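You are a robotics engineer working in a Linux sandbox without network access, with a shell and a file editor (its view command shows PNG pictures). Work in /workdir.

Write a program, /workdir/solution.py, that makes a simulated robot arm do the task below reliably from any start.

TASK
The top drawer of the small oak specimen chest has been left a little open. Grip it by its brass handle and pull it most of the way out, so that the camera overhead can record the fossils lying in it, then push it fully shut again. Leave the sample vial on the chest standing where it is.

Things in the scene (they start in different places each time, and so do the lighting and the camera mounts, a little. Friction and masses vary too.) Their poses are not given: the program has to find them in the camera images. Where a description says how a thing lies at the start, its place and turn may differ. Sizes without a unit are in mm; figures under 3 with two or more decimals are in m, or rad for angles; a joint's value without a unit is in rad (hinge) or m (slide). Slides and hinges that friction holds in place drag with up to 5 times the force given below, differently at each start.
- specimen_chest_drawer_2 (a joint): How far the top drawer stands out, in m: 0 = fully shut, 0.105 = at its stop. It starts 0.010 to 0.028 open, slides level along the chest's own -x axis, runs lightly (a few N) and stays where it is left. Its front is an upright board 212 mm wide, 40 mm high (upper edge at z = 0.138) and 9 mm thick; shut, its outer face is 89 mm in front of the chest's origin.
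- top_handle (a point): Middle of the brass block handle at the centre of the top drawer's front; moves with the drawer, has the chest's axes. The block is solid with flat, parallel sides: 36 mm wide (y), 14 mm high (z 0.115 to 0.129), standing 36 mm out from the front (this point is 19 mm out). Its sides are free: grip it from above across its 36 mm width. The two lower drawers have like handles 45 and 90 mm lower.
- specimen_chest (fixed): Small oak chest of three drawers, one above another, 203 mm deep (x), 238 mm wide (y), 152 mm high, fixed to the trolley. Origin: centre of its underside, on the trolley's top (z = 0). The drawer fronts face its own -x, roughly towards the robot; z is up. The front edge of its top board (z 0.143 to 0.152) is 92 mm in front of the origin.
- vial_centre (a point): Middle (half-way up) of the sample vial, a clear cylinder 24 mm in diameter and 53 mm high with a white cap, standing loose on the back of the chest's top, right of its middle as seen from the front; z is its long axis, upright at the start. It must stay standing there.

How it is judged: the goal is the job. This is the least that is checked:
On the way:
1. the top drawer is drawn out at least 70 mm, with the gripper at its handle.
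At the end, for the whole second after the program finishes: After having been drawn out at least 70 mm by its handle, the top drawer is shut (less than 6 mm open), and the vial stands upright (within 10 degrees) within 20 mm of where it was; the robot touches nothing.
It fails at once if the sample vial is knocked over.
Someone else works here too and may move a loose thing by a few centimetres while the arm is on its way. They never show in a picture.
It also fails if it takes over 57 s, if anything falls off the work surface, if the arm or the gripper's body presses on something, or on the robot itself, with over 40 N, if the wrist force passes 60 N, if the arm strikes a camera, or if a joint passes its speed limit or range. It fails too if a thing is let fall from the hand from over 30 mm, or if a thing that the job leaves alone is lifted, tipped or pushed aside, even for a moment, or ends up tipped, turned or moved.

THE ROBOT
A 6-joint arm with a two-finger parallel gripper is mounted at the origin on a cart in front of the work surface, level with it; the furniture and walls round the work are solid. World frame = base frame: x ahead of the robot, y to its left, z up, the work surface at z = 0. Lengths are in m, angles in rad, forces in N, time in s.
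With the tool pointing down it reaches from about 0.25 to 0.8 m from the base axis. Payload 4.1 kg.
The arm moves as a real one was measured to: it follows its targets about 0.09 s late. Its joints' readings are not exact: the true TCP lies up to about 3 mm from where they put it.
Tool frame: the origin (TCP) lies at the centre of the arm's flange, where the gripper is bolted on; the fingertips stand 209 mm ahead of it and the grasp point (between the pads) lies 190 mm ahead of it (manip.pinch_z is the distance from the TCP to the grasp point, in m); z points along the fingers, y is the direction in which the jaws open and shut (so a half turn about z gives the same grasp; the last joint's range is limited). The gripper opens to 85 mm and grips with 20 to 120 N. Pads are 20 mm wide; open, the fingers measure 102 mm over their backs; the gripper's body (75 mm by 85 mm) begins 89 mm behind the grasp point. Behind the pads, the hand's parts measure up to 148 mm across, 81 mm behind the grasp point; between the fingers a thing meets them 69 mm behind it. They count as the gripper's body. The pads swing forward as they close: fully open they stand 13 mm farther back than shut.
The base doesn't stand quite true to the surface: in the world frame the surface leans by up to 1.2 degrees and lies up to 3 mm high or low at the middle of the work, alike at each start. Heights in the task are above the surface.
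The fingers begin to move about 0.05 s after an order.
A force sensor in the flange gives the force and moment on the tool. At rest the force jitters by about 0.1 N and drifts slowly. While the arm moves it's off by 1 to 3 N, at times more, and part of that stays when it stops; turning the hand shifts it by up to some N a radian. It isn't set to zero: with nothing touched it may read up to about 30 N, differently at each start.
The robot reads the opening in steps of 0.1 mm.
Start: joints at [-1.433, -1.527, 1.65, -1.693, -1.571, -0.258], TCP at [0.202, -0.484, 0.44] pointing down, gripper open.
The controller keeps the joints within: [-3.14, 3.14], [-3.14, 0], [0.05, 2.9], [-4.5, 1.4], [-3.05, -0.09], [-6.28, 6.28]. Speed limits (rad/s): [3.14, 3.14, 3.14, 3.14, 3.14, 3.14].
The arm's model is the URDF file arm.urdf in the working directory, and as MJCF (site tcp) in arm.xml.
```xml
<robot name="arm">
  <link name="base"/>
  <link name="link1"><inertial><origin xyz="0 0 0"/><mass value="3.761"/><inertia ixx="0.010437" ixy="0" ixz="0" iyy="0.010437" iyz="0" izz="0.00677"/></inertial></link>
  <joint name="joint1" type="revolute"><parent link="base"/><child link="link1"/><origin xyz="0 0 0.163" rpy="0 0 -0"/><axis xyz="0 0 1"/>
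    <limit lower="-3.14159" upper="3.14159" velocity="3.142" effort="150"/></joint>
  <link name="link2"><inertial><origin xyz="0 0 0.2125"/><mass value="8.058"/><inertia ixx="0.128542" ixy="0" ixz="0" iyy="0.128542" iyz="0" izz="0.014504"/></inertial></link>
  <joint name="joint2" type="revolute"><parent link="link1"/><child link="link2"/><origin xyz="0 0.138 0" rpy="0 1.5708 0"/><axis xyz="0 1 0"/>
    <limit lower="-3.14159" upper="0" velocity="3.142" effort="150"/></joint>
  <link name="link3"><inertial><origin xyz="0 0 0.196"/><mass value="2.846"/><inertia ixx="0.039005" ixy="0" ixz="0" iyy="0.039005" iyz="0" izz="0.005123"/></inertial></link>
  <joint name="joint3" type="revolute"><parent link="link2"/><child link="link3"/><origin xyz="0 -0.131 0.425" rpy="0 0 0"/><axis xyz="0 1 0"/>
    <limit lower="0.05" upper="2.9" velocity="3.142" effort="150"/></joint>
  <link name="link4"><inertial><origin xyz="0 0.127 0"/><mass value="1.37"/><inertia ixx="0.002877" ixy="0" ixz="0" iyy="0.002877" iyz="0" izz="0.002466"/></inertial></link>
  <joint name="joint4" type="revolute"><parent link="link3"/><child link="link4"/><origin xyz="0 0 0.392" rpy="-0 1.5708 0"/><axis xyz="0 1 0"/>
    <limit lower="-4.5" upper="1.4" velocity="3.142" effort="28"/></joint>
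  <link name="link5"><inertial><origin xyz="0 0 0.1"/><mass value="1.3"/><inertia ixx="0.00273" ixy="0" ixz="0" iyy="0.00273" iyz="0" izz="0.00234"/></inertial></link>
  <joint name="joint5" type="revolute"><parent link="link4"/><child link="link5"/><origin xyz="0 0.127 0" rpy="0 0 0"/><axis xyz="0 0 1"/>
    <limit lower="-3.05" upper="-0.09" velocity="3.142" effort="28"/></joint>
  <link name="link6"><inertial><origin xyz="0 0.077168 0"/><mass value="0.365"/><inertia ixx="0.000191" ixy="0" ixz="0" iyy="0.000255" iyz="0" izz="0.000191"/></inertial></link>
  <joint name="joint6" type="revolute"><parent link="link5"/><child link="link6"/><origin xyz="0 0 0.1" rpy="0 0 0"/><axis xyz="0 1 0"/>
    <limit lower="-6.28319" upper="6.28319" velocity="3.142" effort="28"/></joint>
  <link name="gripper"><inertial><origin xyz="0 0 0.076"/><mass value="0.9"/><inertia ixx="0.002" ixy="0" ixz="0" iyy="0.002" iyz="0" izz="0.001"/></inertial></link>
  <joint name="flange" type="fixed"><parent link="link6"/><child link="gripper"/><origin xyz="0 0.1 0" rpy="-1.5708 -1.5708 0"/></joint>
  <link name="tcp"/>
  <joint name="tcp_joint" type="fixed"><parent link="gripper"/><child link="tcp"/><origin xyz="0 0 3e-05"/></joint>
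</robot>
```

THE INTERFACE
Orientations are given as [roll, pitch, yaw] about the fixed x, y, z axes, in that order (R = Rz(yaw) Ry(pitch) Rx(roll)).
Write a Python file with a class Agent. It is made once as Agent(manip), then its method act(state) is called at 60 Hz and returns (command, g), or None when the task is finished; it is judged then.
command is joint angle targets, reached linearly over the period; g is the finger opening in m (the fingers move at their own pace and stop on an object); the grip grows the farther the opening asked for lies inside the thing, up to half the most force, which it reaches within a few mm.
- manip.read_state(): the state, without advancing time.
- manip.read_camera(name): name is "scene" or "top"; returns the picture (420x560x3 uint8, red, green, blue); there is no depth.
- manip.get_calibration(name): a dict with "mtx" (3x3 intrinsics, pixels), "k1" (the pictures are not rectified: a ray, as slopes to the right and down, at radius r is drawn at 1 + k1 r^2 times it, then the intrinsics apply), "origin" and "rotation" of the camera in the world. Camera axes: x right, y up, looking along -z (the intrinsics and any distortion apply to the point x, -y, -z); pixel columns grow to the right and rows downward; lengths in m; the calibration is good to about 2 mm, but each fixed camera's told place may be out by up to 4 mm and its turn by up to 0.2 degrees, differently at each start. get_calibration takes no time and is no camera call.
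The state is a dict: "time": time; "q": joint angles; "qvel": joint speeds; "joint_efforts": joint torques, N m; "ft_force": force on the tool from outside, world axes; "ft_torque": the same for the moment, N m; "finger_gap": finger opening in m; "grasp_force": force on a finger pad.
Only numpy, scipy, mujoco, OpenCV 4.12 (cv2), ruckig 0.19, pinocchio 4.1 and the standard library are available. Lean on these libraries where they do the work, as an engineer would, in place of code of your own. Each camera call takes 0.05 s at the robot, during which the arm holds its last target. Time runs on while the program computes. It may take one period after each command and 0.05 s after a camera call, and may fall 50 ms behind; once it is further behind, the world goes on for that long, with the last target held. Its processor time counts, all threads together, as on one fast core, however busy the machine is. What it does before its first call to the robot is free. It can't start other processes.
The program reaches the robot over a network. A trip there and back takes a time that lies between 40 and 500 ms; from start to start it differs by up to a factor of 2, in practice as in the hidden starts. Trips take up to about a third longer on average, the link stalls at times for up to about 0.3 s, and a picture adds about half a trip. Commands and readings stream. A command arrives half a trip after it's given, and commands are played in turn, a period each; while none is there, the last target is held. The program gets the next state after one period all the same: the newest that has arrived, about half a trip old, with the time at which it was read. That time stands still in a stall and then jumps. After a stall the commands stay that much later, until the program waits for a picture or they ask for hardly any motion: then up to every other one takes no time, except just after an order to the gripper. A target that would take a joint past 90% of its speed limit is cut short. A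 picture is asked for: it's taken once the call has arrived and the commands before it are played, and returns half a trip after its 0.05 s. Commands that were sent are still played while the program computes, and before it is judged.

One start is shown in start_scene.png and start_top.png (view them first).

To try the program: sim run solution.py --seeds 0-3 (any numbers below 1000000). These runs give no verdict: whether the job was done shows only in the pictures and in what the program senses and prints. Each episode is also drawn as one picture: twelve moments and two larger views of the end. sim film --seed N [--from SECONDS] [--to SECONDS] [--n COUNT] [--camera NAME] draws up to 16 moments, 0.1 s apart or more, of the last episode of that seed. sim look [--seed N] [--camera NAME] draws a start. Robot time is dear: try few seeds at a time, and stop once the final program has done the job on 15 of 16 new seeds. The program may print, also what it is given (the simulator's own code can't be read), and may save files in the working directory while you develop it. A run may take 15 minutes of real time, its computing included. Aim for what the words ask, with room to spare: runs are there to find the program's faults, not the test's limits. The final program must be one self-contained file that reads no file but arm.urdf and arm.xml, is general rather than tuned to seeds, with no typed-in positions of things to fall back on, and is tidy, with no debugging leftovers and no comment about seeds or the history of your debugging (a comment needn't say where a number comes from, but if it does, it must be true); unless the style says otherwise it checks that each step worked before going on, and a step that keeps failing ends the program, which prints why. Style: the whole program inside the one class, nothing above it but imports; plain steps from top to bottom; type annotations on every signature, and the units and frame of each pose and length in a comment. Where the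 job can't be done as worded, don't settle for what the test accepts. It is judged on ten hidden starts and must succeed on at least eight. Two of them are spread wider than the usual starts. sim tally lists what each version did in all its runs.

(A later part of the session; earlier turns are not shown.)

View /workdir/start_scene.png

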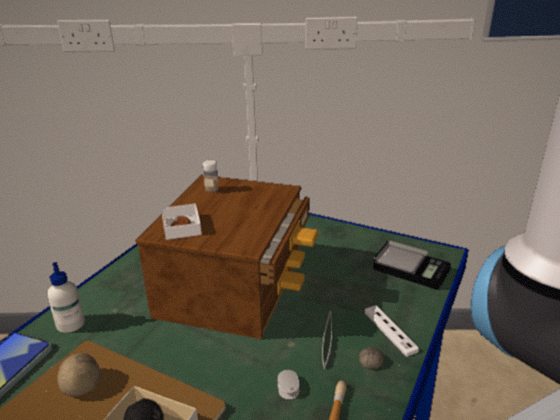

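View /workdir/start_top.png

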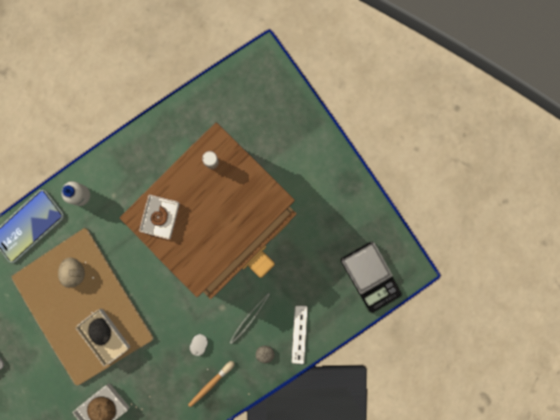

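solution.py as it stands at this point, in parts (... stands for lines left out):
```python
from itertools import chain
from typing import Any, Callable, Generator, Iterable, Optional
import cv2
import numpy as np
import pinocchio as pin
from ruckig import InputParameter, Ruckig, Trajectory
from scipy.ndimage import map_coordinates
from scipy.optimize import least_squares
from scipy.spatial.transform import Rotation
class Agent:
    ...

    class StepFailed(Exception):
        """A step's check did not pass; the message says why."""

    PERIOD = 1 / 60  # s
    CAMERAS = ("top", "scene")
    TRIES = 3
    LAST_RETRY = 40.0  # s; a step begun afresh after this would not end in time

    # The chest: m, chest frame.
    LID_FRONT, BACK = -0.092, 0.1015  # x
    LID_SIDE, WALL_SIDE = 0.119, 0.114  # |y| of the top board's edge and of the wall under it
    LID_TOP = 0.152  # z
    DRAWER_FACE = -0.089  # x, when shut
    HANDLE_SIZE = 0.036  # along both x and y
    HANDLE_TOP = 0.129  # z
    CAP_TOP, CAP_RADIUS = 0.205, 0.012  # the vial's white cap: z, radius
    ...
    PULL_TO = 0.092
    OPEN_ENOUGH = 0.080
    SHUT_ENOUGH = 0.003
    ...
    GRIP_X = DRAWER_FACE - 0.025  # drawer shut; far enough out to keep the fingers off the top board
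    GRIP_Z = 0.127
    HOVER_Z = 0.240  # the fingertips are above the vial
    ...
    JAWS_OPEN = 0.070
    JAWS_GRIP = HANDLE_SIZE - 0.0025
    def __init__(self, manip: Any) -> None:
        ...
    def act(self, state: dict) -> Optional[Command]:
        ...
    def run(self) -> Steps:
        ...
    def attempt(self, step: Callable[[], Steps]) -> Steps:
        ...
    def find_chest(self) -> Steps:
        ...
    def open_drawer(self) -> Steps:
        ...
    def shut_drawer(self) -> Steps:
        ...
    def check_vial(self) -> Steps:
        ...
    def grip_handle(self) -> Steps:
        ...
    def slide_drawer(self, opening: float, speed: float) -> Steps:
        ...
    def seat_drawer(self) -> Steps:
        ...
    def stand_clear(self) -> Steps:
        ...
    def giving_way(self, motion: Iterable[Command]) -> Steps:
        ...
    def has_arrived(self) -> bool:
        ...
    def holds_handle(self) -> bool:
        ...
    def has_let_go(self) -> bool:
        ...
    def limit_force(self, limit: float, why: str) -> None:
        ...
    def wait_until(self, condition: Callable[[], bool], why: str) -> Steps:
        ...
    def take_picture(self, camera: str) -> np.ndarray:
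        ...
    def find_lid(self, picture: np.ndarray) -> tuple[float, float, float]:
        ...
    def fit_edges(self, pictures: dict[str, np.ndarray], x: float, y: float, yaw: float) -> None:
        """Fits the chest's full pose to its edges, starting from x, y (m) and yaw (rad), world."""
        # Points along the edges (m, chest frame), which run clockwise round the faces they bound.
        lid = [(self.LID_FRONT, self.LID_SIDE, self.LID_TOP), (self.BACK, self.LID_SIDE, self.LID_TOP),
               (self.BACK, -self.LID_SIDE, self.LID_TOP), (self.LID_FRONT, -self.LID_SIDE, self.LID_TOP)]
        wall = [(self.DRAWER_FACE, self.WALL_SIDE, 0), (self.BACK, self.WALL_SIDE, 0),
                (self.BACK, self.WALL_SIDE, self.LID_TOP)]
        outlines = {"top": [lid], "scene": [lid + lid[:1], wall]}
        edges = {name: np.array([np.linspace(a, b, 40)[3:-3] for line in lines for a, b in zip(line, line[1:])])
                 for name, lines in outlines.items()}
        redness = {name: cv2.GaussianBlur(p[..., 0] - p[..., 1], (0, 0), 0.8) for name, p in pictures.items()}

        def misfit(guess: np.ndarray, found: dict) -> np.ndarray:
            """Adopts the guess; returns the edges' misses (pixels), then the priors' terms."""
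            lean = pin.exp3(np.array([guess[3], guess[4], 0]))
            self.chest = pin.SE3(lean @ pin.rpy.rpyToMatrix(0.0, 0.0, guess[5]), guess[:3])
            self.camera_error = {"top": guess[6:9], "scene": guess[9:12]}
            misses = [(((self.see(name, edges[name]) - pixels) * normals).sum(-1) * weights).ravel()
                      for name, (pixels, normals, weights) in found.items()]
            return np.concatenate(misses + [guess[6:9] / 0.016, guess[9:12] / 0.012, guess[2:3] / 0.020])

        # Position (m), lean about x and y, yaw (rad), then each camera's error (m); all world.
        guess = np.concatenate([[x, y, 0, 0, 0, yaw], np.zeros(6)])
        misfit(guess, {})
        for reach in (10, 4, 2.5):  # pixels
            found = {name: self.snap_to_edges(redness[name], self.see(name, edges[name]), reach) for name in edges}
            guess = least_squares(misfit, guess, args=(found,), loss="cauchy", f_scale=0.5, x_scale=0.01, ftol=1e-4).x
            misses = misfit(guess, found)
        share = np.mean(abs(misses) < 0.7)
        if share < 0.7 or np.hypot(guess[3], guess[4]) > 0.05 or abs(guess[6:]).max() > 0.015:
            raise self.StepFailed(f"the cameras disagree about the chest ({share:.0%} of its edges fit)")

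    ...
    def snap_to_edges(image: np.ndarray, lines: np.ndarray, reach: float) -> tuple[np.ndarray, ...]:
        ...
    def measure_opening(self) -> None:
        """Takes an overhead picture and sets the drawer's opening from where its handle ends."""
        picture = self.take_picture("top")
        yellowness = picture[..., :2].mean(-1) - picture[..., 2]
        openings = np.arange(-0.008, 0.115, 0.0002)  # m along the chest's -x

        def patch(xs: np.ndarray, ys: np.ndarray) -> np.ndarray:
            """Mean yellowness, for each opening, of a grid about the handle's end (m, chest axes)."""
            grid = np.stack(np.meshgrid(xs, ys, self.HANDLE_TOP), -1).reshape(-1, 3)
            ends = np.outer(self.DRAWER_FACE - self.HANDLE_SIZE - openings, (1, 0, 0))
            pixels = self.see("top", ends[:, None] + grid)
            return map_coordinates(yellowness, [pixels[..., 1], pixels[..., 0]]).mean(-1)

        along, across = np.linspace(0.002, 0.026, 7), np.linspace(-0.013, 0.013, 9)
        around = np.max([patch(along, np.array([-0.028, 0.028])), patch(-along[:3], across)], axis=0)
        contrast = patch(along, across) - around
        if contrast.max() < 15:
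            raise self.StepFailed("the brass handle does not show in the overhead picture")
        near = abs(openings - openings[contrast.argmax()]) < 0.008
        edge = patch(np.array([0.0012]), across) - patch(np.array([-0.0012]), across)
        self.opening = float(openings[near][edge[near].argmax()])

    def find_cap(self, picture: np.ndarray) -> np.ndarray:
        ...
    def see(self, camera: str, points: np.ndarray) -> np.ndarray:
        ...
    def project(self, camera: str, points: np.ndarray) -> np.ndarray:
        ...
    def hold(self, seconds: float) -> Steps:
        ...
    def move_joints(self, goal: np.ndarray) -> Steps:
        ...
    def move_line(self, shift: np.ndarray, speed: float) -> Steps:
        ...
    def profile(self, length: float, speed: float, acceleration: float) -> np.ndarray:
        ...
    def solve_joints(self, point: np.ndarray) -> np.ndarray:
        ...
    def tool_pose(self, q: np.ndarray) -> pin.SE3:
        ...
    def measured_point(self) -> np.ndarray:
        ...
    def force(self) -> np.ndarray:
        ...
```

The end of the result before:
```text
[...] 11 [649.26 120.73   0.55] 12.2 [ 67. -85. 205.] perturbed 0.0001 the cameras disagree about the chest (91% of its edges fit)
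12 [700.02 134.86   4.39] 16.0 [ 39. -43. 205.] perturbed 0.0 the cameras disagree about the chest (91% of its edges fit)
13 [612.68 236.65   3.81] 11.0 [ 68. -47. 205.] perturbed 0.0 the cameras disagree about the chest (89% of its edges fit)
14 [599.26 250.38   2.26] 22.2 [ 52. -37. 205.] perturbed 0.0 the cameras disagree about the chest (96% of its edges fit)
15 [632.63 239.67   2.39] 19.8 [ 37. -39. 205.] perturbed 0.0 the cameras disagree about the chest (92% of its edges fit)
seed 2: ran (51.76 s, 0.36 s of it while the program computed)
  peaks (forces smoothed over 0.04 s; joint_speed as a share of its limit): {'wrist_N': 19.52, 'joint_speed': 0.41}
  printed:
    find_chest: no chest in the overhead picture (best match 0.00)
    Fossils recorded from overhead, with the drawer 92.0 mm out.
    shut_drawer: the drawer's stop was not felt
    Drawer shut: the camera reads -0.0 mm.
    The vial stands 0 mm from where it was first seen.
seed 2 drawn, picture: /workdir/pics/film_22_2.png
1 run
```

```bash
cd /workdir; cat > ed2.py <<'EOF'
exec(open('ed.py').read().split("R('''")[0])
R("LAST_RETRY = 40.0  # s; a step begun afresh after this would not end in time","LAST_RETRY = 38.0  # s; a step begun afresh after this might not end in time")
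R('''        if share < 0.7 or np.hypot(guess[3], guess[4]) > 0.05 or abs(guess[6:]).max() > 0.015:
            raise self.StepFailed(f"the cameras disagree about the chest ({share:.0%} of its edges fit)")
''','''        if share < 0.7:
            raise self.StepFailed(f"only {share:.0%} of the chest's edges fit the pictures")
        if np.hypot(guess[3], guess[4]) > 0.05 or abs(guess[6:]).max() > 0.015:
            raise self.StepFailed("the two cameras do not agree on a level chest")
''')
R("        along, across = np.linspace(0.002, 0.026, 7), np.linspace(-0.013, 0.013, 9)\n","        # First the yellow square against its surroundings, then its end edge finely.\n        along, across = np.linspace(0.002, 0.026, 7), np.linspace(-0.013, 0.013, 9)  # m, chest x and y\n")
open('solution.py','w').write(s)
EOF
python ed2.py; cat solution.py; sim run solution.py --seeds 1000-1007
```

```text
from itertools import chain
from typing import Any, Callable, Generator, Iterable, Optional

import cv2
import numpy as np
import pinocchio as pin
from ruckig import InputParameter, Ruckig, Trajectory
from scipy.ndimage import map_coordinates
from scipy.optimize import least_squares
from scipy.spatial.transform import Rotation


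class Agent:
    """Pulls the chest's top drawer out, shows it to the overhead camera and shuts it again.

    Units are m, rad, s and N unless a comment says otherwise. Frames:
    world: the robot's base; x ahead, y to the left, z up.
    chest: the centre of its underside; the drawers open along -x, z is up.
    tool:  the flange; z along the fingers, y across the jaws.
    """

    Command = tuple[np.ndarray, float]  # joint targets (rad), finger opening (m)
    Steps = Generator[Command, None, Any]  # yields one command per period

    class StepFailed(Exception):
        """A step's check did not pass; the message says why."""

    PERIOD = 1 / 60  # s
    CAMERAS = ("top", "scene")
    TRIES = 3
    LAST_RETRY = 38.0  # s; a step begun afresh after this might not end in time

    # The chest: m, chest frame.
    LID_FRONT, BACK = -0.092, 0.1015  # x
    LID_SIDE, WALL_SIDE = 0.119, 0.114  # |y| of the top board's edge and of the wall under it
    LID_TOP = 0.152  # z
    DRAWER_FACE = -0.089  # x, when shut
    HANDLE_SIZE = 0.036  # along both x and y
    HANDLE_TOP = 0.129  # z
    CAP_TOP, CAP_RADIUS = 0.205, 0.012  # the vial's white cap: z, radius

    # The drawer's openings: m along the chest's -x.
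    PULL_TO = 0.092
    OPEN_ENOUGH = 0.080
    SHUT_ENOUGH = 0.003

    # The grasp point: m, chest frame.
    GRIP_X = DRAWER_FACE - 0.025  # drawer shut; far enough out to keep the fingers off the top board
    GRIP_Z = 0.127
    HOVER_Z = 0.240  # the fingertips are above the vial

    # Finger openings: m.
    JAWS_OPEN = 0.070
    JAWS_GRIP = HANDLE_SIZE - 0.0025

    def __init__(self, manip: Any) -> None:
        self.manip = manip
        self.model = pin.buildModelFromUrdf("arm.urdf")
        self.data = self.model.createData()
        self.tcp = self.model.getFrameId("tcp")
        self.calibration = {name: manip.get_calibration(name) for name in self.CAMERAS}
        self.camera_error = {name: np.zeros(3) for name in self.CAMERAS}  # m, world
        self.overhead_pictures: list[np.ndarray] = []
        self.chest = pin.SE3.Identity()  # the chest's pose: m, world
        self.opening = 0.0  # m along the chest's -x, as last seen
        self.state = manip.read_state()
        self.home = np.array(self.state["q"])  # joint angles clear of both cameras' views, rad
        self.q = self.home.copy()  # joint targets, rad
        self.jaws = self.JAWS_OPEN  # finger opening asked for, m
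        self.point = np.array([0.0, 0.0, self.HOVER_Z])  # the grasp point's target: m, chest frame
        self.side_doubt = 0.007  # how far the handle's middle may be from self.point: m, chest y
        self.force_zero = np.zeros(3)  # the sensor's reading with nothing touched: N, world
        self.steps = self.run()

    def act(self, state: dict) -> Optional[Command]:
        self.state = state
        return next(self.steps, None)

    # ---- The job ----

    def run(self) -> Steps:
        try:
            yield from self.attempt(self.find_chest)
            yield from self.attempt(self.open_drawer)
            yield from self.attempt(self.shut_drawer)
            yield from self.attempt(self.check_vial)
        except self.StepFailed as why:
            print(f"Stopped: {why}")

    def attempt(self, step: Callable[[], Steps]) -> Steps:
        """Runs a step; after a failure the arm stands clear and tries it afresh."""
        for _ in range(self.TRIES):
            try:
                return (yield from step())
            except self.StepFailed as why:
                print(f"{step.__name__}: {why}")
                yield from self.stand_clear()
            if self.state["time"] > self.LAST_RETRY:
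                raise self.StepFailed(f"{step.__name__} failed, with no time left to try again")
        raise self.StepFailed(f"{step.__name__} failed {self.TRIES} times")

    def find_chest(self) -> Steps:
        """Sets the chest's pose from one picture of each camera."""
        yield from self.hold(0.1)
        pictures = {name: self.take_picture(name) for name in self.CAMERAS}
        self.fit_edges(pictures, *self.find_lid(pictures["top"]))

    def open_drawer(self) -> Steps:
        """Pulls the drawer out, then takes the hand away so that it hides none of the fossils."""
        self.measure_opening()
        yield from self.grip_handle()
        yield from self.slide_drawer(self.PULL_TO, speed=0.035)
        yield from self.stand_clear()
        self.measure_opening()
        if self.opening < self.OPEN_ENOUGH:
            raise self.StepFailed(f"the drawer came out only {1000 * self.opening:.1f} mm")
        print(f"Fossils recorded from overhead, with the drawer {1000 * self.opening:.1f} mm out.")

    def shut_drawer(self) -> Steps:
        """Pushes the drawer in by its handle until it meets its stop, then looks that it is shut."""
        self.measure_opening()
        if self.opening > self.SHUT_ENOUGH:
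            yield from self.grip_handle()
            yield from self.slide_drawer(0.002, speed=0.035)
            yield from self.seat_drawer()
            yield from self.stand_clear()
            self.measure_opening()
        if self.opening > self.SHUT_ENOUGH:
            raise self.StepFailed(f"the drawer is still {1000 * self.opening:.1f} mm open")
        print(f"Drawer shut: the camera reads {1000 * self.opening:.1f} mm.")

    def check_vial(self) -> Steps:
        """Looks that the vial still stands, and says how far it is from its first place."""
        yield from self.hold(0.1)
        before, after = self.find_cap(self.overhead_pictures[0]), self.find_cap(self.take_picture("top"))
        print(f"The vial stands {1000 * np.linalg.norm(after - before):.0f} mm from where it was first seen.")

    # ---- At the handle ----

    def grip_handle(self) -> Steps:
        """Comes down over the handle and closes slowly, so that the hand centres itself on it."""
        x, y = self.GRIP_X - self.opening, self.point[1]  # m, chest frame
        self.point = np.array([x, y, self.HOVER_Z])
        yield from self.move_joints(self.solve_joints(self.point))
        yield from self.wait_until(self.has_arrived, "the arm did not get above the handle")
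        self.force_zero = self.state["ft_force"].copy()
        for command in self.move_line(np.array([0, 0, self.GRIP_Z - self.HOVER_Z]), speed=0.10):
            self.limit_force(15, "the hand met something on its way down")
            yield command
        self.jaws = self.HANDLE_SIZE + 2 * self.side_doubt
        yield from self.wait_until(self.has_arrived, "the hand did not get down to the handle")
        while self.jaws > self.JAWS_GRIP:
            self.jaws -= 0.008 * self.PERIOD
            yield from self.giving_way(self.hold(self.PERIOD))
        yield from self.giving_way(self.wait_until(self.holds_handle, "the fingers did not close on the handle"))
        yield from self.giving_way(self.hold(0.4))
        self.side_doubt = 0.002

    def slide_drawer(self, opening: float, speed: float) -> Steps:
        """Slides the gripped drawer to an opening (m along the chest's -x) at a speed in m/s."""
        shift = np.array([self.GRIP_X - opening - self.point[0], 0, 0])  # m, chest axes
        slide = chain(self.move_line(shift, speed), self.wait_until(self.has_arrived, "the drawer stuck"))
        for command in self.giving_way(slide):
            self.limit_force(35, "the drawer jammed")
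            yield command
        if not self.holds_handle():
            raise self.StepFailed("the handle slipped out of the fingers")

    def seat_drawer(self) -> Steps:
        """Creeps the last few mm, until the drawer's stop is felt on top of its drag."""
        drag = self.force()[0]  # N along the chest's x
        creep = chain(self.move_line(np.array([0.005, 0, 0]), speed=0.0015), self.hold(0.6))
        for command in self.giving_way(creep):
            if self.force()[0] < drag - 4:
                return
            yield command
        raise self.StepFailed("the drawer's stop was not felt")

    def stand_clear(self) -> Steps:
        """Lets go, lifts the hand straight up and swings the arm out of the cameras' views."""
        self.jaws = self.JAWS_OPEN
        yield from self.wait_until(self.has_let_go, "the fingers did not open")
        rise = self.HOVER_Z - self.point[2]  # m along the chest's z
        if rise > 0.001:
            yield from self.move_line(np.array([0, 0, rise]), speed=0.20)
        yield from self.move_joints(self.home)

    def giving_way(self, motion: Iterable[Command]) -> Steps:
        """Runs a motion while the target follows the hand wherever the handle pushes it in y and z.

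        Following the measured place, rather than integrating the force, is stable at any delay.
        """
        for _ in motion:
            deflection = self.measured_point() - self.point  # m, chest axes
            pushed = self.force() * np.sign(deflection) > 1.5
            self.point[1:] += 0.2 * (deflection * pushed)[1:]
            self.q = self.solve_joints(self.point)
            yield self.q, self.jaws

    # ---- Checks ----

    def has_arrived(self) -> bool:
        near = np.linalg.norm(self.measured_point() - self.point) < 0.003
        return bool(near and abs(self.state["qvel"]).max() < 0.01)

    def holds_handle(self) -> bool:
        return self.state["grasp_force"] > 15 and abs(self.state["finger_gap"] - self.HANDLE_SIZE) < 0.004

    def has_let_go(self) -> bool:
        return self.state["finger_gap"] > self.HANDLE_SIZE + 0.010

    def limit_force(self, limit: float, why: str) -> None:
        force = np.linalg.norm(self.force())
        if force > limit:
            raise self.StepFailed(f"{why} ({force:.0f} N)")

    def wait_until(self, condition: Callable[[], bool], why: str) -> Steps:
        for command in self.hold(3.0):
            if condition():
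                return
            yield command
        raise self.StepFailed(why)

    # ---- Seeing ----

    def take_picture(self, camera: str) -> np.ndarray:
        picture = self.manip.read_camera(camera).astype(np.float32)
        if camera == "top":
            self.overhead_pictures.append(picture)
        return picture

    def find_lid(self, picture: np.ndarray) -> tuple[float, float, float]:
        """Rough x, y (m) and yaw (rad) of the chest in the world: an oak patch of its size."""
        cell, band = 0.004, 0.020  # m
        xs, ys = np.arange(0.1, 1.1, cell), np.arange(-0.6, 0.7, cell)  # m, world
        plane = np.stack(np.meshgrid(xs, ys, self.LID_TOP, indexing="ij"), -1)[:, :, 0]
        plan = cv2.remap(picture, self.project("top", plane).astype(np.float32), None, cv2.INTER_LINEAR)
        oak = np.clip((plan[..., 0] / (plan[..., 1] + 2) - 1.2) / 0.2, 0, 1)  # by its ratio of red to green

        dx, dy = np.mgrid[-46:47, -46:47] * cell  # m, world axes
        matches = []
        for yaw in np.radians(np.arange(-90, 91, 3)):
            x, y = dx * np.cos(yaw) + dy * np.sin(yaw), dy * np.cos(yaw) - dx * np.sin(yaw)
            beyond = np.max([self.LID_FRONT - x, x - self.BACK, abs(y) - self.LID_SIDE], axis=0)
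            inner = (-band < beyond) & (beyond < 0)
            outer = (0 < beyond) & (beyond < band) & (x > self.LID_FRONT)  # the drawer is oak too
            score = cv2.filter2D(oak, -1, inner / inner.sum() - outer / outer.sum())
            i, j = np.unravel_index(score.argmax(), score.shape)
            matches.append((score[i, j], xs[i], ys[j], yaw))
        score, x, y, yaw = max(matches)
        if score < 0.55:
            raise self.StepFailed(f"no chest in the overhead picture (best match {score:.2f})")
        return x, y, yaw

    def fit_edges(self, pictures: dict[str, np.ndarray], x: float, y: float, yaw: float) -> None:
        """Fits the chest's full pose to its edges, starting from x, y (m) and yaw (rad), world."""
        # Points along the edges (m, chest frame), which run clockwise round the faces they bound.
        lid = [(self.LID_FRONT, self.LID_SIDE, self.LID_TOP), (self.BACK, self.LID_SIDE, self.LID_TOP),
               (self.BACK, -self.LID_SIDE, self.LID_TOP), (self.LID_FRONT, -self.LID_SIDE, self.LID_TOP)]
        wall = [(self.DRAWER_FACE, self.WALL_SIDE, 0), (self.BACK, self.WALL_SIDE, 0),
                (self.BACK, self.WALL_SIDE, self.LID_TOP)]
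        outlines = {"top": [lid], "scene": [lid + lid[:1], wall]}
        edges = {name: np.array([np.linspace(a, b, 40)[3:-3] for line in lines for a, b in zip(line, line[1:])])
                 for name, lines in outlines.items()}
        redness = {name: cv2.GaussianBlur(p[..., 0] - p[..., 1], (0, 0), 0.8) for name, p in pictures.items()}

        def misfit(guess: np.ndarray, found: dict) -> np.ndarray:
            """Adopts the guess; returns the edges' misses (pixels), then the priors' terms."""
            lean = pin.exp3(np.array([guess[3], guess[4], 0]))
            self.chest = pin.SE3(lean @ pin.rpy.rpyToMatrix(0.0, 0.0, guess[5]), guess[:3])
            self.camera_error = {"top": guess[6:9], "scene": guess[9:12]}
            misses = [(((self.see(name, edges[name]) - pixels) * normals).sum(-1) * weights).ravel()
                      for name, (pixels, normals, weights) in found.items()]
            return np.concatenate(misses + [guess[6:9] / 0.016, guess[9:12] / 0.012, guess[2:3] / 0.020])

        # Position (m), lean about x and y, yaw (rad), then each camera's error (m); all world.
        guess = np.concatenate([[x, y, 0, 0, 0, yaw], np.zeros(6)])
        misfit(guess, {})
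        for reach in (10, 4, 2.5):  # pixels
            found = {name: self.snap_to_edges(redness[name], self.see(name, edges[name]), reach) for name in edges}
            guess = least_squares(misfit, guess, args=(found,), loss="cauchy", f_scale=0.5, x_scale=0.01, ftol=1e-4).x
            misses = misfit(guess, found)
        share = np.mean(abs(misses) < 0.7)
        if share < 0.7:
            raise self.StepFailed(f"only {share:.0%} of the chest's edges fit the pictures")
        if np.hypot(guess[3], guess[4]) > 0.05 or abs(guess[6:]).max() > 0.015:
            raise self.StepFailed("the two cameras do not agree on a level chest")

    @staticmethod
    def snap_to_edges(image: np.ndarray, lines: np.ndarray, reach: float) -> tuple[np.ndarray, ...]:
        """Moves the lines' points (pixels) to the image's steepest outward fall within reach.

        Returns the moved points, their unit normals and a weight (0 to 1) for each.
        """
        normals = np.gradient(lines, axis=1)[..., ::-1] * (1, -1)
        normals /= np.linalg.norm(normals, axis=-1, keepdims=True)
        offsets = np.arange(-reach - 0.7, reach + 0.75, 0.1)  # pixels, outward
        samples = lines[:, :, None] + normals[:, :, None] * offsets[:, None]
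        values = map_coordinates(image, [samples[..., 1], samples[..., 0]])
        fall = values[..., :-14] - values[..., 14:]  # over 1.4 pixels
        moved = lines + normals * offsets[7:-7][fall.argmax(-1), None]
        return moved, normals, np.clip(fall.max(-1) / 15, 0, 1)

    def measure_opening(self) -> None:
        """Takes an overhead picture and sets the drawer's opening from where its handle ends."""
        picture = self.take_picture("top")
        yellowness = picture[..., :2].mean(-1) - picture[..., 2]
        openings = np.arange(-0.008, 0.115, 0.0002)  # m along the chest's -x

        def patch(xs: np.ndarray, ys: np.ndarray) -> np.ndarray:
            """Mean yellowness, for each opening, of a grid about the handle's end (m, chest axes)."""
            grid = np.stack(np.meshgrid(xs, ys, self.HANDLE_TOP), -1).reshape(-1, 3)
            ends = np.outer(self.DRAWER_FACE - self.HANDLE_SIZE - openings, (1, 0, 0))
            pixels = self.see("top", ends[:, None] + grid)
            return map_coordinates(yellowness, [pixels[..., 1], pixels[..., 0]]).mean(-1)

        # First the yellow square against its surroundings, then its end edge finely.
        along, across = np.linspace(0.002, 0.026, 7), np.linspace(-0.013, 0.013, 9)  # m, chest x and y
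        around = np.max([patch(along, np.array([-0.028, 0.028])), patch(-along[:3], across)], axis=0)
        contrast = patch(along, across) - around
        if contrast.max() < 15:
            raise self.StepFailed("the brass handle does not show in the overhead picture")
        near = abs(openings - openings[contrast.argmax()]) < 0.008
        edge = patch(np.array([0.0012]), across) - patch(np.array([-0.0012]), across)
        self.opening = float(openings[near][edge[near].argmax()])

    def find_cap(self, picture: np.ndarray) -> np.ndarray:
        """The middle of the vial's cap (m, chest frame): from above, a white disc while it stands."""
        cell = 0.001  # m
        xs, ys = np.arange(-0.11, 0.13, cell), np.arange(-0.14, 0.14, cell)  # m, chest frame
        plane = np.stack(np.meshgrid(xs, ys, self.CAP_TOP, indexing="ij"), -1)[:, :, 0]
        plan = cv2.remap(picture, self.see("top", plane).astype(np.float32), None, cv2.INTER_LINEAR).min(-1)
        white = (plan > 0.7 * np.percentile(plan, 99)).astype(np.float32)
        radius = np.hypot(*np.mgrid[-20:21, -20:21]) * cell / self.CAP_RADIUS  # in cap radii
        disc, ring = radius < 0.9, (1.15 < radius) & (radius < 1.6)
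        score = cv2.filter2D(white, -1, disc / disc.sum() - ring / ring.sum())
        if score.max() < 0.75:
            raise self.StepFailed("the vial's cap does not show upright on the chest")
        return plane[np.unravel_index(score.argmax(), score.shape)]

    def see(self, camera: str, points: np.ndarray) -> np.ndarray:
        """Pixels (column, row) of points given in m, chest frame."""
        return self.project(camera, points @ self.chest.rotation.T + self.chest.translation + self.camera_error[camera])

    def project(self, camera: str, points: np.ndarray) -> np.ndarray:
        """Pixels (column, row) of points given in m, world."""
        calibration = self.calibration[camera]
        local = (points - calibration["origin"]) @ Rotation.from_euler("xyz", calibration["rotation"]).as_matrix()
        slopes = local[..., :2] * (1, -1) / -local[..., 2:]
        slopes *= 1 + calibration["k1"] * (slopes**2).sum(-1, keepdims=True)
        return slopes * np.diag(calibration["mtx"])[:2] + calibration["mtx"][:2, 2]

    # ---- Moving ----

    def hold(self, seconds: float) -> Steps:
        for _ in range(round(seconds / self.PERIOD)):
            yield self.q, self.jaws

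    def move_joints(self, goal: np.ndarray) -> Steps:
        """Moves straight through joint space to the goal (rad)."""
        turn = goal - self.q
        for share in self.profile(abs(turn).max(), speed=1.3, acceleration=3.0):
            self.q = self.q + share * turn
            yield self.q, self.jaws

    def move_line(self, shift: np.ndarray, speed: float) -> Steps:
        """Moves the grasp point in a straight line by shift (m, chest axes) at a speed in m/s."""
        for share in self.profile(np.linalg.norm(shift), speed, acceleration=4 * speed):
            self.point += share * shift
            self.q = self.solve_joints(self.point)
            yield self.q, self.jaws

    def profile(self, length: float, speed: float, acceleration: float) -> np.ndarray:
        """Each period's share of a smooth move from rest to rest; all in m and s, or in rad and s."""
        length = max(length, 1e-6)
        move, trajectory = InputParameter(1), Trajectory(1)
        move.current_position, move.target_position = [0.0], [length]
        move.max_velocity, move.max_acceleration, move.max_jerk = [speed], [acceleration], [8 * acceleration]
        Ruckig(1).calculate(move, trajectory)
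        times = np.linspace(0, trajectory.duration, int(trajectory.duration / self.PERIOD) + 2)
        return np.diff([trajectory.at_time(time)[0][0] for time in times]) / length

    def solve_joints(self, point: np.ndarray) -> np.ndarray:
        """Joint angles (rad) for the grasp point at point (m, chest frame), jaws across the handle."""
        flange = point + (0, 0, self.manip.pinch_z)
        goal = self.chest * pin.SE3(np.diag([1.0, -1.0, -1.0]), flange)
        q = self.q.copy()
        for _ in range(100):
            jacobian = pin.computeFrameJacobian(self.model, self.data, q, self.tcp)
            error = pin.log6(self.tool_pose(q).actInv(goal)).vector
            if np.linalg.norm(error) < 1e-6:
                if np.all((q > self.model.lowerPositionLimit + 0.05) & (q < self.model.upperPositionLimit - 0.05)):
                    return q
                break
            step = np.linalg.lstsq(jacobian, error, rcond=1e-4)[0]
            q += step * min(1, 0.2 / abs(step).max())
        raise self.StepFailed("the handle is out of the arm's reach")

    def tool_pose(self, q: np.ndarray) -> pin.SE3:
        """The tool's pose (m, world) at joint angles q (rad)."""
        pin.framesForwardKinematics(self.model, self.data, q)
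        return self.data.oMf[self.tcp]

    def measured_point(self) -> np.ndarray:
        """Where the joint readings put the grasp point: m, chest frame."""
        return self.chest.actInv(self.tool_pose(self.state["q"]).act(np.array([0, 0, self.manip.pinch_z])))

    def force(self) -> np.ndarray:
        """The force on the tool from outside: N, chest axes."""
        return self.chest.rotation.T @ (self.state["ft_force"] - self.force_zero)
seed 1000: ran (34.69 s, 0.23 s of it while the program computed)
  peaks (forces smoothed over 0.04 s; joint_speed as a share of its limit): {'wrist_N': 14.99, 'joint_speed': 0.41}
  printed:
    Fossils recorded from overhead, with the drawer 91.8 mm out.
    Drawer shut: the camera reads -0.6 mm.
    The vial stands 0 mm from where it was first seen.
seed 1001: ran (33.27 s, 0.23 s of it while the program computed)
  peaks (forces smoothed over 0.04 s; joint_speed as a share of its limit): {'wrist_N': 12.28, 'joint_speed': 0.41}
  printed:
    Fossils recorded from overhead, with the drawer 91.2 mm out.
    Drawer shut: the camera reads -0.2 mm.
    The vial stands 0 mm from where it was first seen.
seed 1002: ran (32.4 s, 0.23 s of it while the program computed)
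  peaks (forces smoothed over 0.04 s; joint_speed as a share of its limit): {'wrist_N': 15.09, 'joint_speed': 0.41}
  printed:
    Fossils recorded from overhead, with the drawer 92.2 mm out.
    Drawer shut: the camera reads -0.4 mm.
    The vial stands 0 mm from where it was first seen.
seed 1003: ran (35.34 s, 0.22 s of it while the program computed)
  peaks (forces smoothed over 0.04 s; joint_speed as a share of its limit): {'wrist_N': 20.41, 'joint_speed': 0.41}
  printed:
    Fossils recorded from overhead, with the drawer 92.0 mm out.
    Drawer shut: the camera reads -0.0 mm.
    The vial stands 0 mm from where it was first seen.
seed 1004: ran (29.92 s, 0.22 s of it while the program computed)
  peaks (forces smoothed over 0.04 s; joint_speed as a share of its limit): {'wrist_N': 12.67, 'joint_speed': 0.41}
  printed:
    Fossils recorded from overhead, with the drawer 92.0 mm out.
    Drawer shut: the camera reads -0.0 mm.
    The vial stands 0 mm from where it was first seen.
seed 1005: ran (33.1 s, 0.21 s of it while the program computed)
  peaks (forces smoothed over 0.04 s; joint_speed as a share of its limit): {'wrist_N': 14.48, 'joint_speed': 0.41}
  printed:
    Fossils recorded from overhead, with the drawer 91.8 mm out.
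    Drawer shut: the camera reads -0.6 mm.
    The vial stands 0 mm from where it was first seen.
seed 1006: ran (31.19 s, 0.2 s of it while the program computed)
  peaks (forces smoothed over 0.04 s; joint_speed as a share of its limit): {'wrist_N': 16.81, 'joint_speed': 0.41}
  printed:
    Fossils recorded from overhead, with the drawer 92.0 mm out.
    Drawer shut: the camera reads 0.6 mm.
    The vial stands 0 mm from where it was first seen.
seed 1007: ran (35.07 s, 0.22 s of it while the program computed)
  peaks (forces smoothed over 0.04 s; joint_speed as a share of its limit): {'wrist_N': 16.78, 'joint_speed': 0.41}
  printed:
    Fossils recorded from overhead, with the drawer 92.0 mm out.
    Drawer shut: the camera reads -0.6 mm.
    The vial stands 0 mm from where it was first seen.
seed 1000 drawn, picture: /workdir/pics/film_30_1000.png
seed 1001 drawn, picture: /workdir/pics/film_30_1001.png
seed 1002 drawn, picture: /workdir/pics/film_30_1002.png
seed 1003 drawn, picture: /workdir/pics/film_30_1003.png
seed 1004 drawn, picture: /workdir/pics/film_30_1004.png
seed 1005 drawn, picture: /workdir/pics/film_30_1005.png
seed 1006 drawn, picture: /workdir/pics/film_30_1006.png
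seed 1007 drawn, picture: /workdir/pics/film_30_1007.png
8 run
```

```bash
cd /workdir; sim tally; ls pics; md5sum solution.py
```

```text
version 1, grab.py: 16 runs, on seeds 0-15; peak wrist force 0 N, highest fall 0 mm, largest shift of a thing to be left alone 0 mm
version 2, exp.py: 1 runs, on seeds 0; peak wrist force 39 N, highest fall 0 mm, largest shift of a thing to be left alone 0 mm
version 3, dbg.py: 4 runs, on seeds 2-5; peak wrist force 17 N, highest fall 0 mm, largest shift of a thing to be left alone 0 mm
version 4, fault.py: 1 runs, on seeds 2; peak wrist force 20 N, highest fall 0 mm, largest shift of a thing to be left alone 0 mm
version 5, solution.py as it stands: 8 runs, on seeds 1000-1007; peak wrist force 20 N, highest fall 0 mm, largest shift of a thing to be left alone 0 mm
film_17_0.png
film_21_2.png
film_21_3.png
film_21_4.png
film_21_5.png
film_22_2.png
film_30_1000.png
film_30_1001.png
film_30_1002.png
film_30_1003.png
film_30_1004.png
film_30_1005.png
film_30_1006.png
film_30_1007.png
206e1119896e5922525d33db203374c8  solution.py
```

```bash
cd /workdir; sim run solution.py --seeds 1008-1015; sim tally; python - <<'E'
import cv2,glob,numpy as np
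T=[]
for s in range(1000,1016):
    im=cv2.imread(sorted(glob.glob(f'pics/film_*_{s}.png'))[-1])[675+90:,600+20:1100].copy()
    cv2.putText(im,str(s),(5,25),0,.8,(0,255,255),2); T.append(im)
cv2.imwrite('ends.png',np.vstack([np.hstack(T[4*r:4*r+4]) for r in range(4)]))
E
```

View /workdir/ends.png

```text
seed 1008: ran (31.2 s, 0.28 s of it while the program computed)
  peaks (forces smoothed over 0.04 s; joint_speed as a share of its limit): {'wrist_N': 15.96, 'joint_speed': 0.41}
  printed:
    Fossils recorded from overhead, with the drawer 92.2 mm out.
    Drawer shut: the camera reads -0.2 mm.
    The vial stands 0 mm from where it was first seen.
seed 1009: ran (31.72 s, 0.23 s of it while the program computed)
  peaks (forces smoothed over 0.04 s; joint_speed as a share of its limit): {'wrist_N': 12.3, 'joint_speed': 0.41}
  printed:
    Fossils recorded from overhead, with the drawer 92.2 mm out.
    Drawer shut: the camera reads 0.6 mm.
    The vial stands 0 mm from where it was first seen.
seed 1010: ran (33.61 s, 0.28 s of it while the program computed)
  peaks (forces smoothed over 0.04 s; joint_speed as a share of its limit): {'wrist_N': 13.74, 'joint_speed': 0.41}
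  printed:
    Fossils recorded from overhead, with the drawer 92.0 mm out.
    Drawer shut: the camera reads 0.8 mm.
    The vial stands 0 mm from where it was first seen.
seed 1011: ran (32.82 s, 0.27 s of it while the program computed)
  peaks (forces smoothed over 0.04 s; joint_speed as a share of its limit): {'wrist_N': 21.65, 'joint_speed': 0.41}
  printed:
    Fossils recorded from overhead, with the drawer 92.2 mm out.
    Drawer shut: the camera reads 0.2 mm.
    The vial stands 0 mm from where it was first seen.
seed 1012: ran (31.62 s, 0.17 s of it while the program computed)
  peaks (forces smoothed over 0.04 s; joint_speed as a share of its limit): {'wrist_N': 11.5, 'joint_speed': 0.41}
  printed:
    Fossils recorded from overhead, with the drawer 91.8 mm out.
    Drawer shut: the camera reads -0.6 mm.
    The vial stands 0 mm from where it was first seen.
seed 1013: ran (30.76 s, 0.31 s of it while the program computed)
  peaks (forces smoothed over 0.04 s; joint_speed as a share of its limit): {'wrist_N': 12.5, 'joint_speed': 0.41}
  printed:
    Fossils recorded from overhead, with the drawer 92.0 mm out.
    Drawer shut: the camera reads 0.6 mm.
    The vial stands 0 mm from where it was first seen.
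seed 1014: ran (32.22 s, 0.16 s of it while the program computed)
  peaks (forces smoothed over 0.04 s; joint_speed as a share of its limit): {'wrist_N': 13.56, 'joint_speed': 0.41}
  printed:
    Fossils recorded from overhead, with the drawer 90.8 mm out.
    Drawer shut: the camera reads -0.6 mm.
    The vial stands 0 mm from where it was first seen.
seed 1015: ran (33.63 s, 0.28 s of it while the program computed)
  peaks (forces smoothed over 0.04 s; joint_speed as a share of its limit): {'wrist_N': 15.14, 'joint_speed': 0.41}
  printed:
    Fossils recorded from overhead, with the drawer 92.0 mm out.
    Drawer shut: the camera reads -0.2 mm.
    The vial stands 0 mm from where it was first seen.
seed 1008 drawn, picture: /workdir/pics/film_38_1008.png
seed 1009 drawn, picture: /workdir/pics/film_38_1009.png
seed 1010 drawn, picture: /workdir/pics/film_38_1010.png
seed 1011 drawn, picture: /workdir/pics/film_38_1011.png
seed 1012 drawn, picture: /workdir/pics/film_38_1012.png
seed 1013 drawn, picture: /workdir/pics/film_38_1013.png
seed 1014 drawn, picture: /workdir/pics/film_38_1014.png
seed 1015 drawn, picture: /workdir/pics/film_38_1015.png
8 run
version 1, grab.py: 16 runs, on seeds 0-15; peak wrist force 0 N, highest fall 0 mm, largest shift of a thing to be left alone 0 mm
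version 2, exp.py: 1 runs, on seeds 0; peak wrist force 39 N, highest fall 0 mm, largest shift of a thing to be left alone 0 mm
version 3, dbg.py: 4 runs, on seeds 2-5; peak wrist force 17 N, highest fall 0 mm, largest shift of a thing to be left alone 0 mm
version 4, fault.py: 1 runs, on seeds 2; peak wrist force 20 N, highest fall 0 mm, largest shift of a thing to be left alone 0 mm
version 5, solution.py as it stands: 16 runs, on seeds 1000-1015; peak wrist force 22 N, highest fall 0 mm, largest shift of a thing to be left alone 0 mm
```

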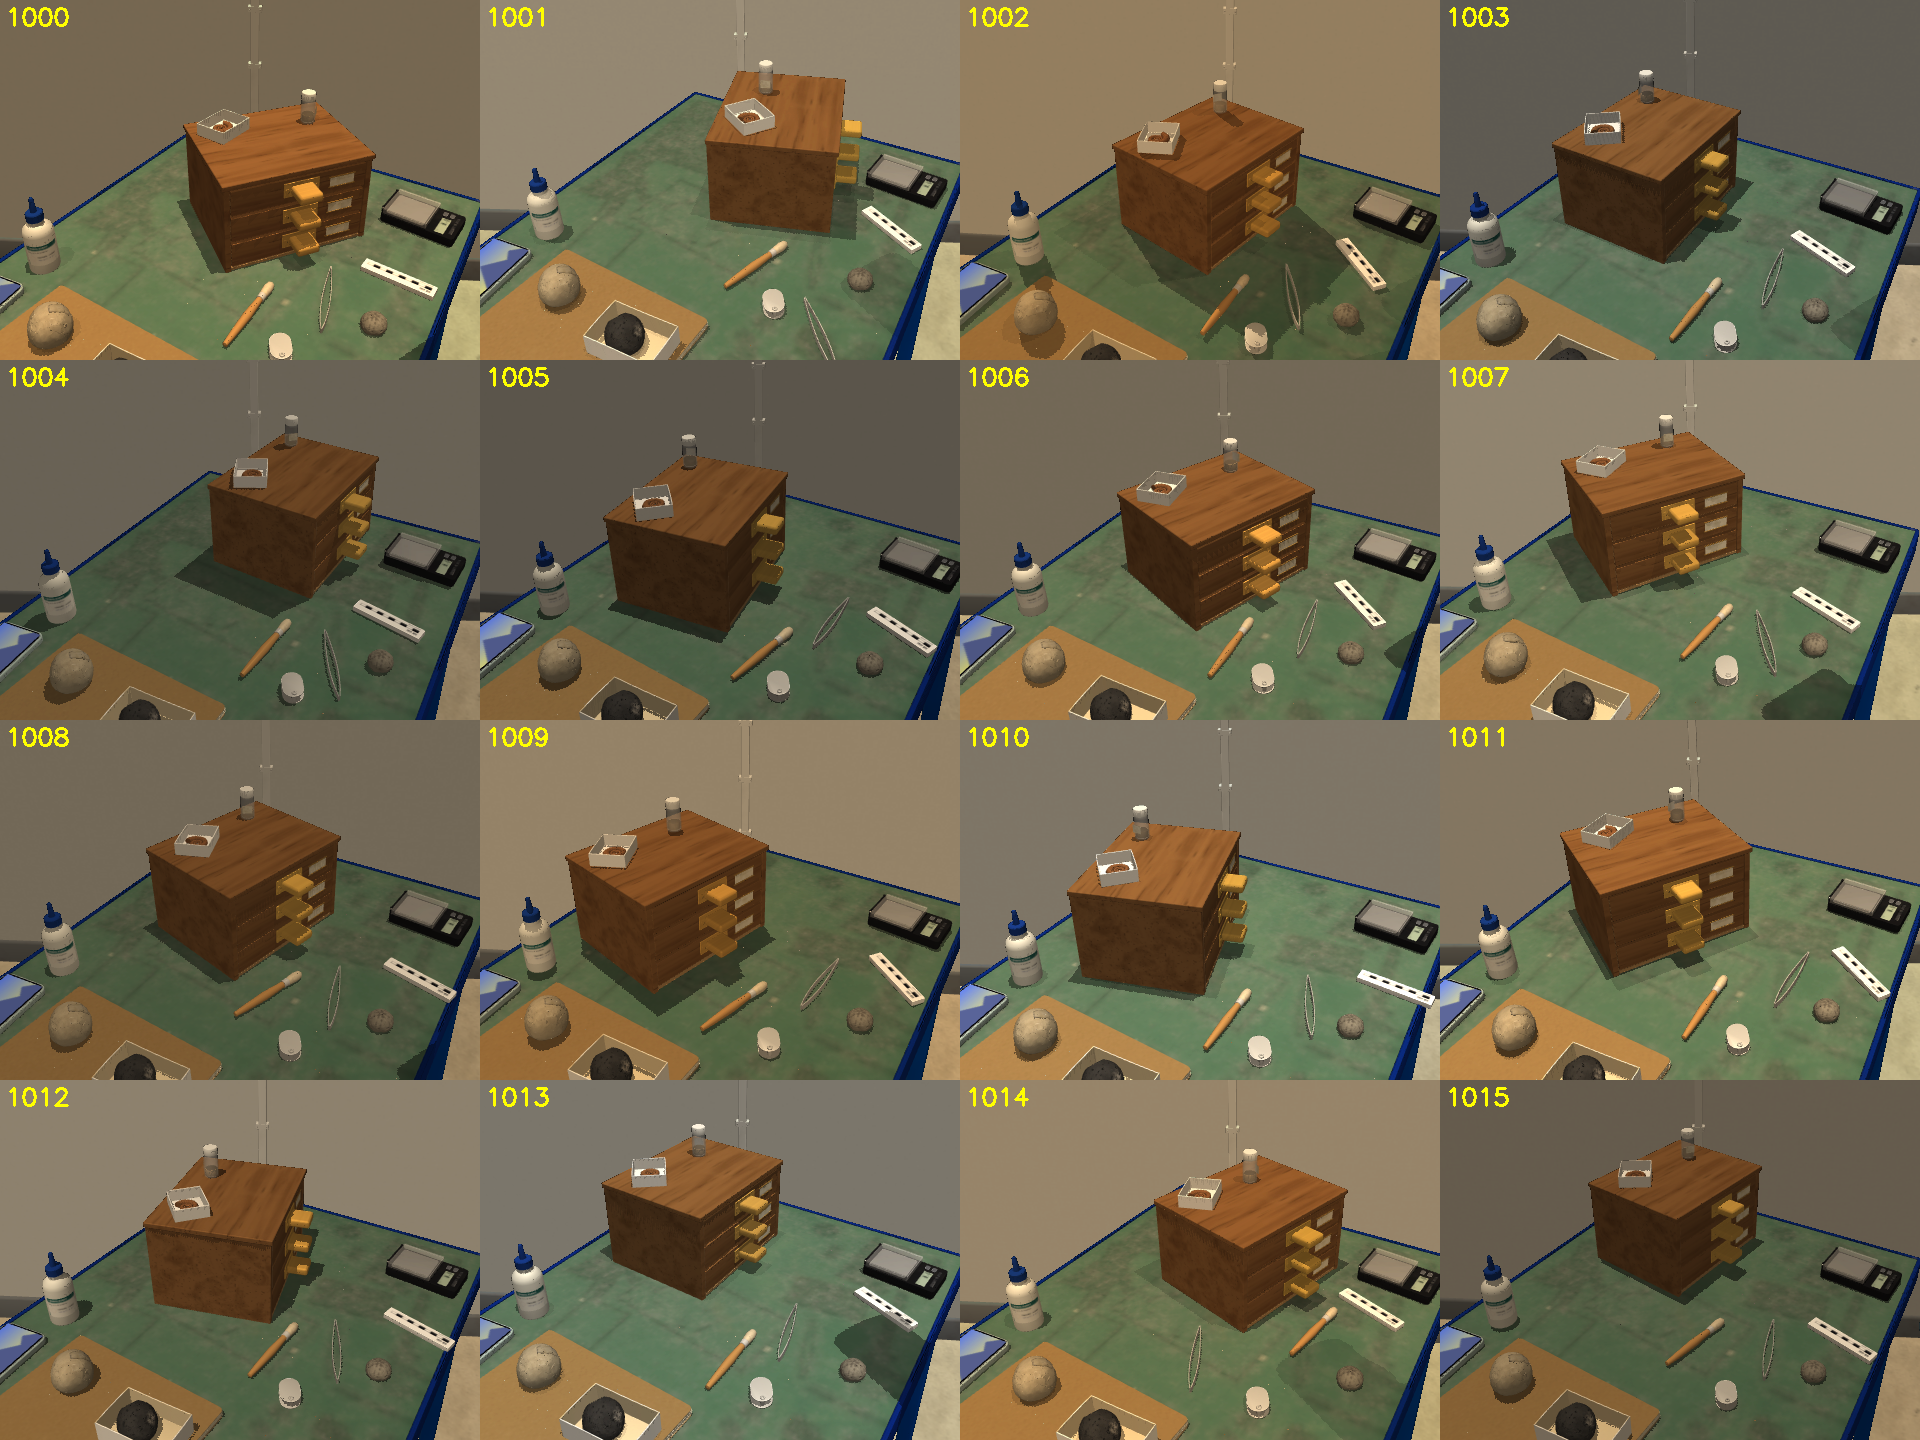

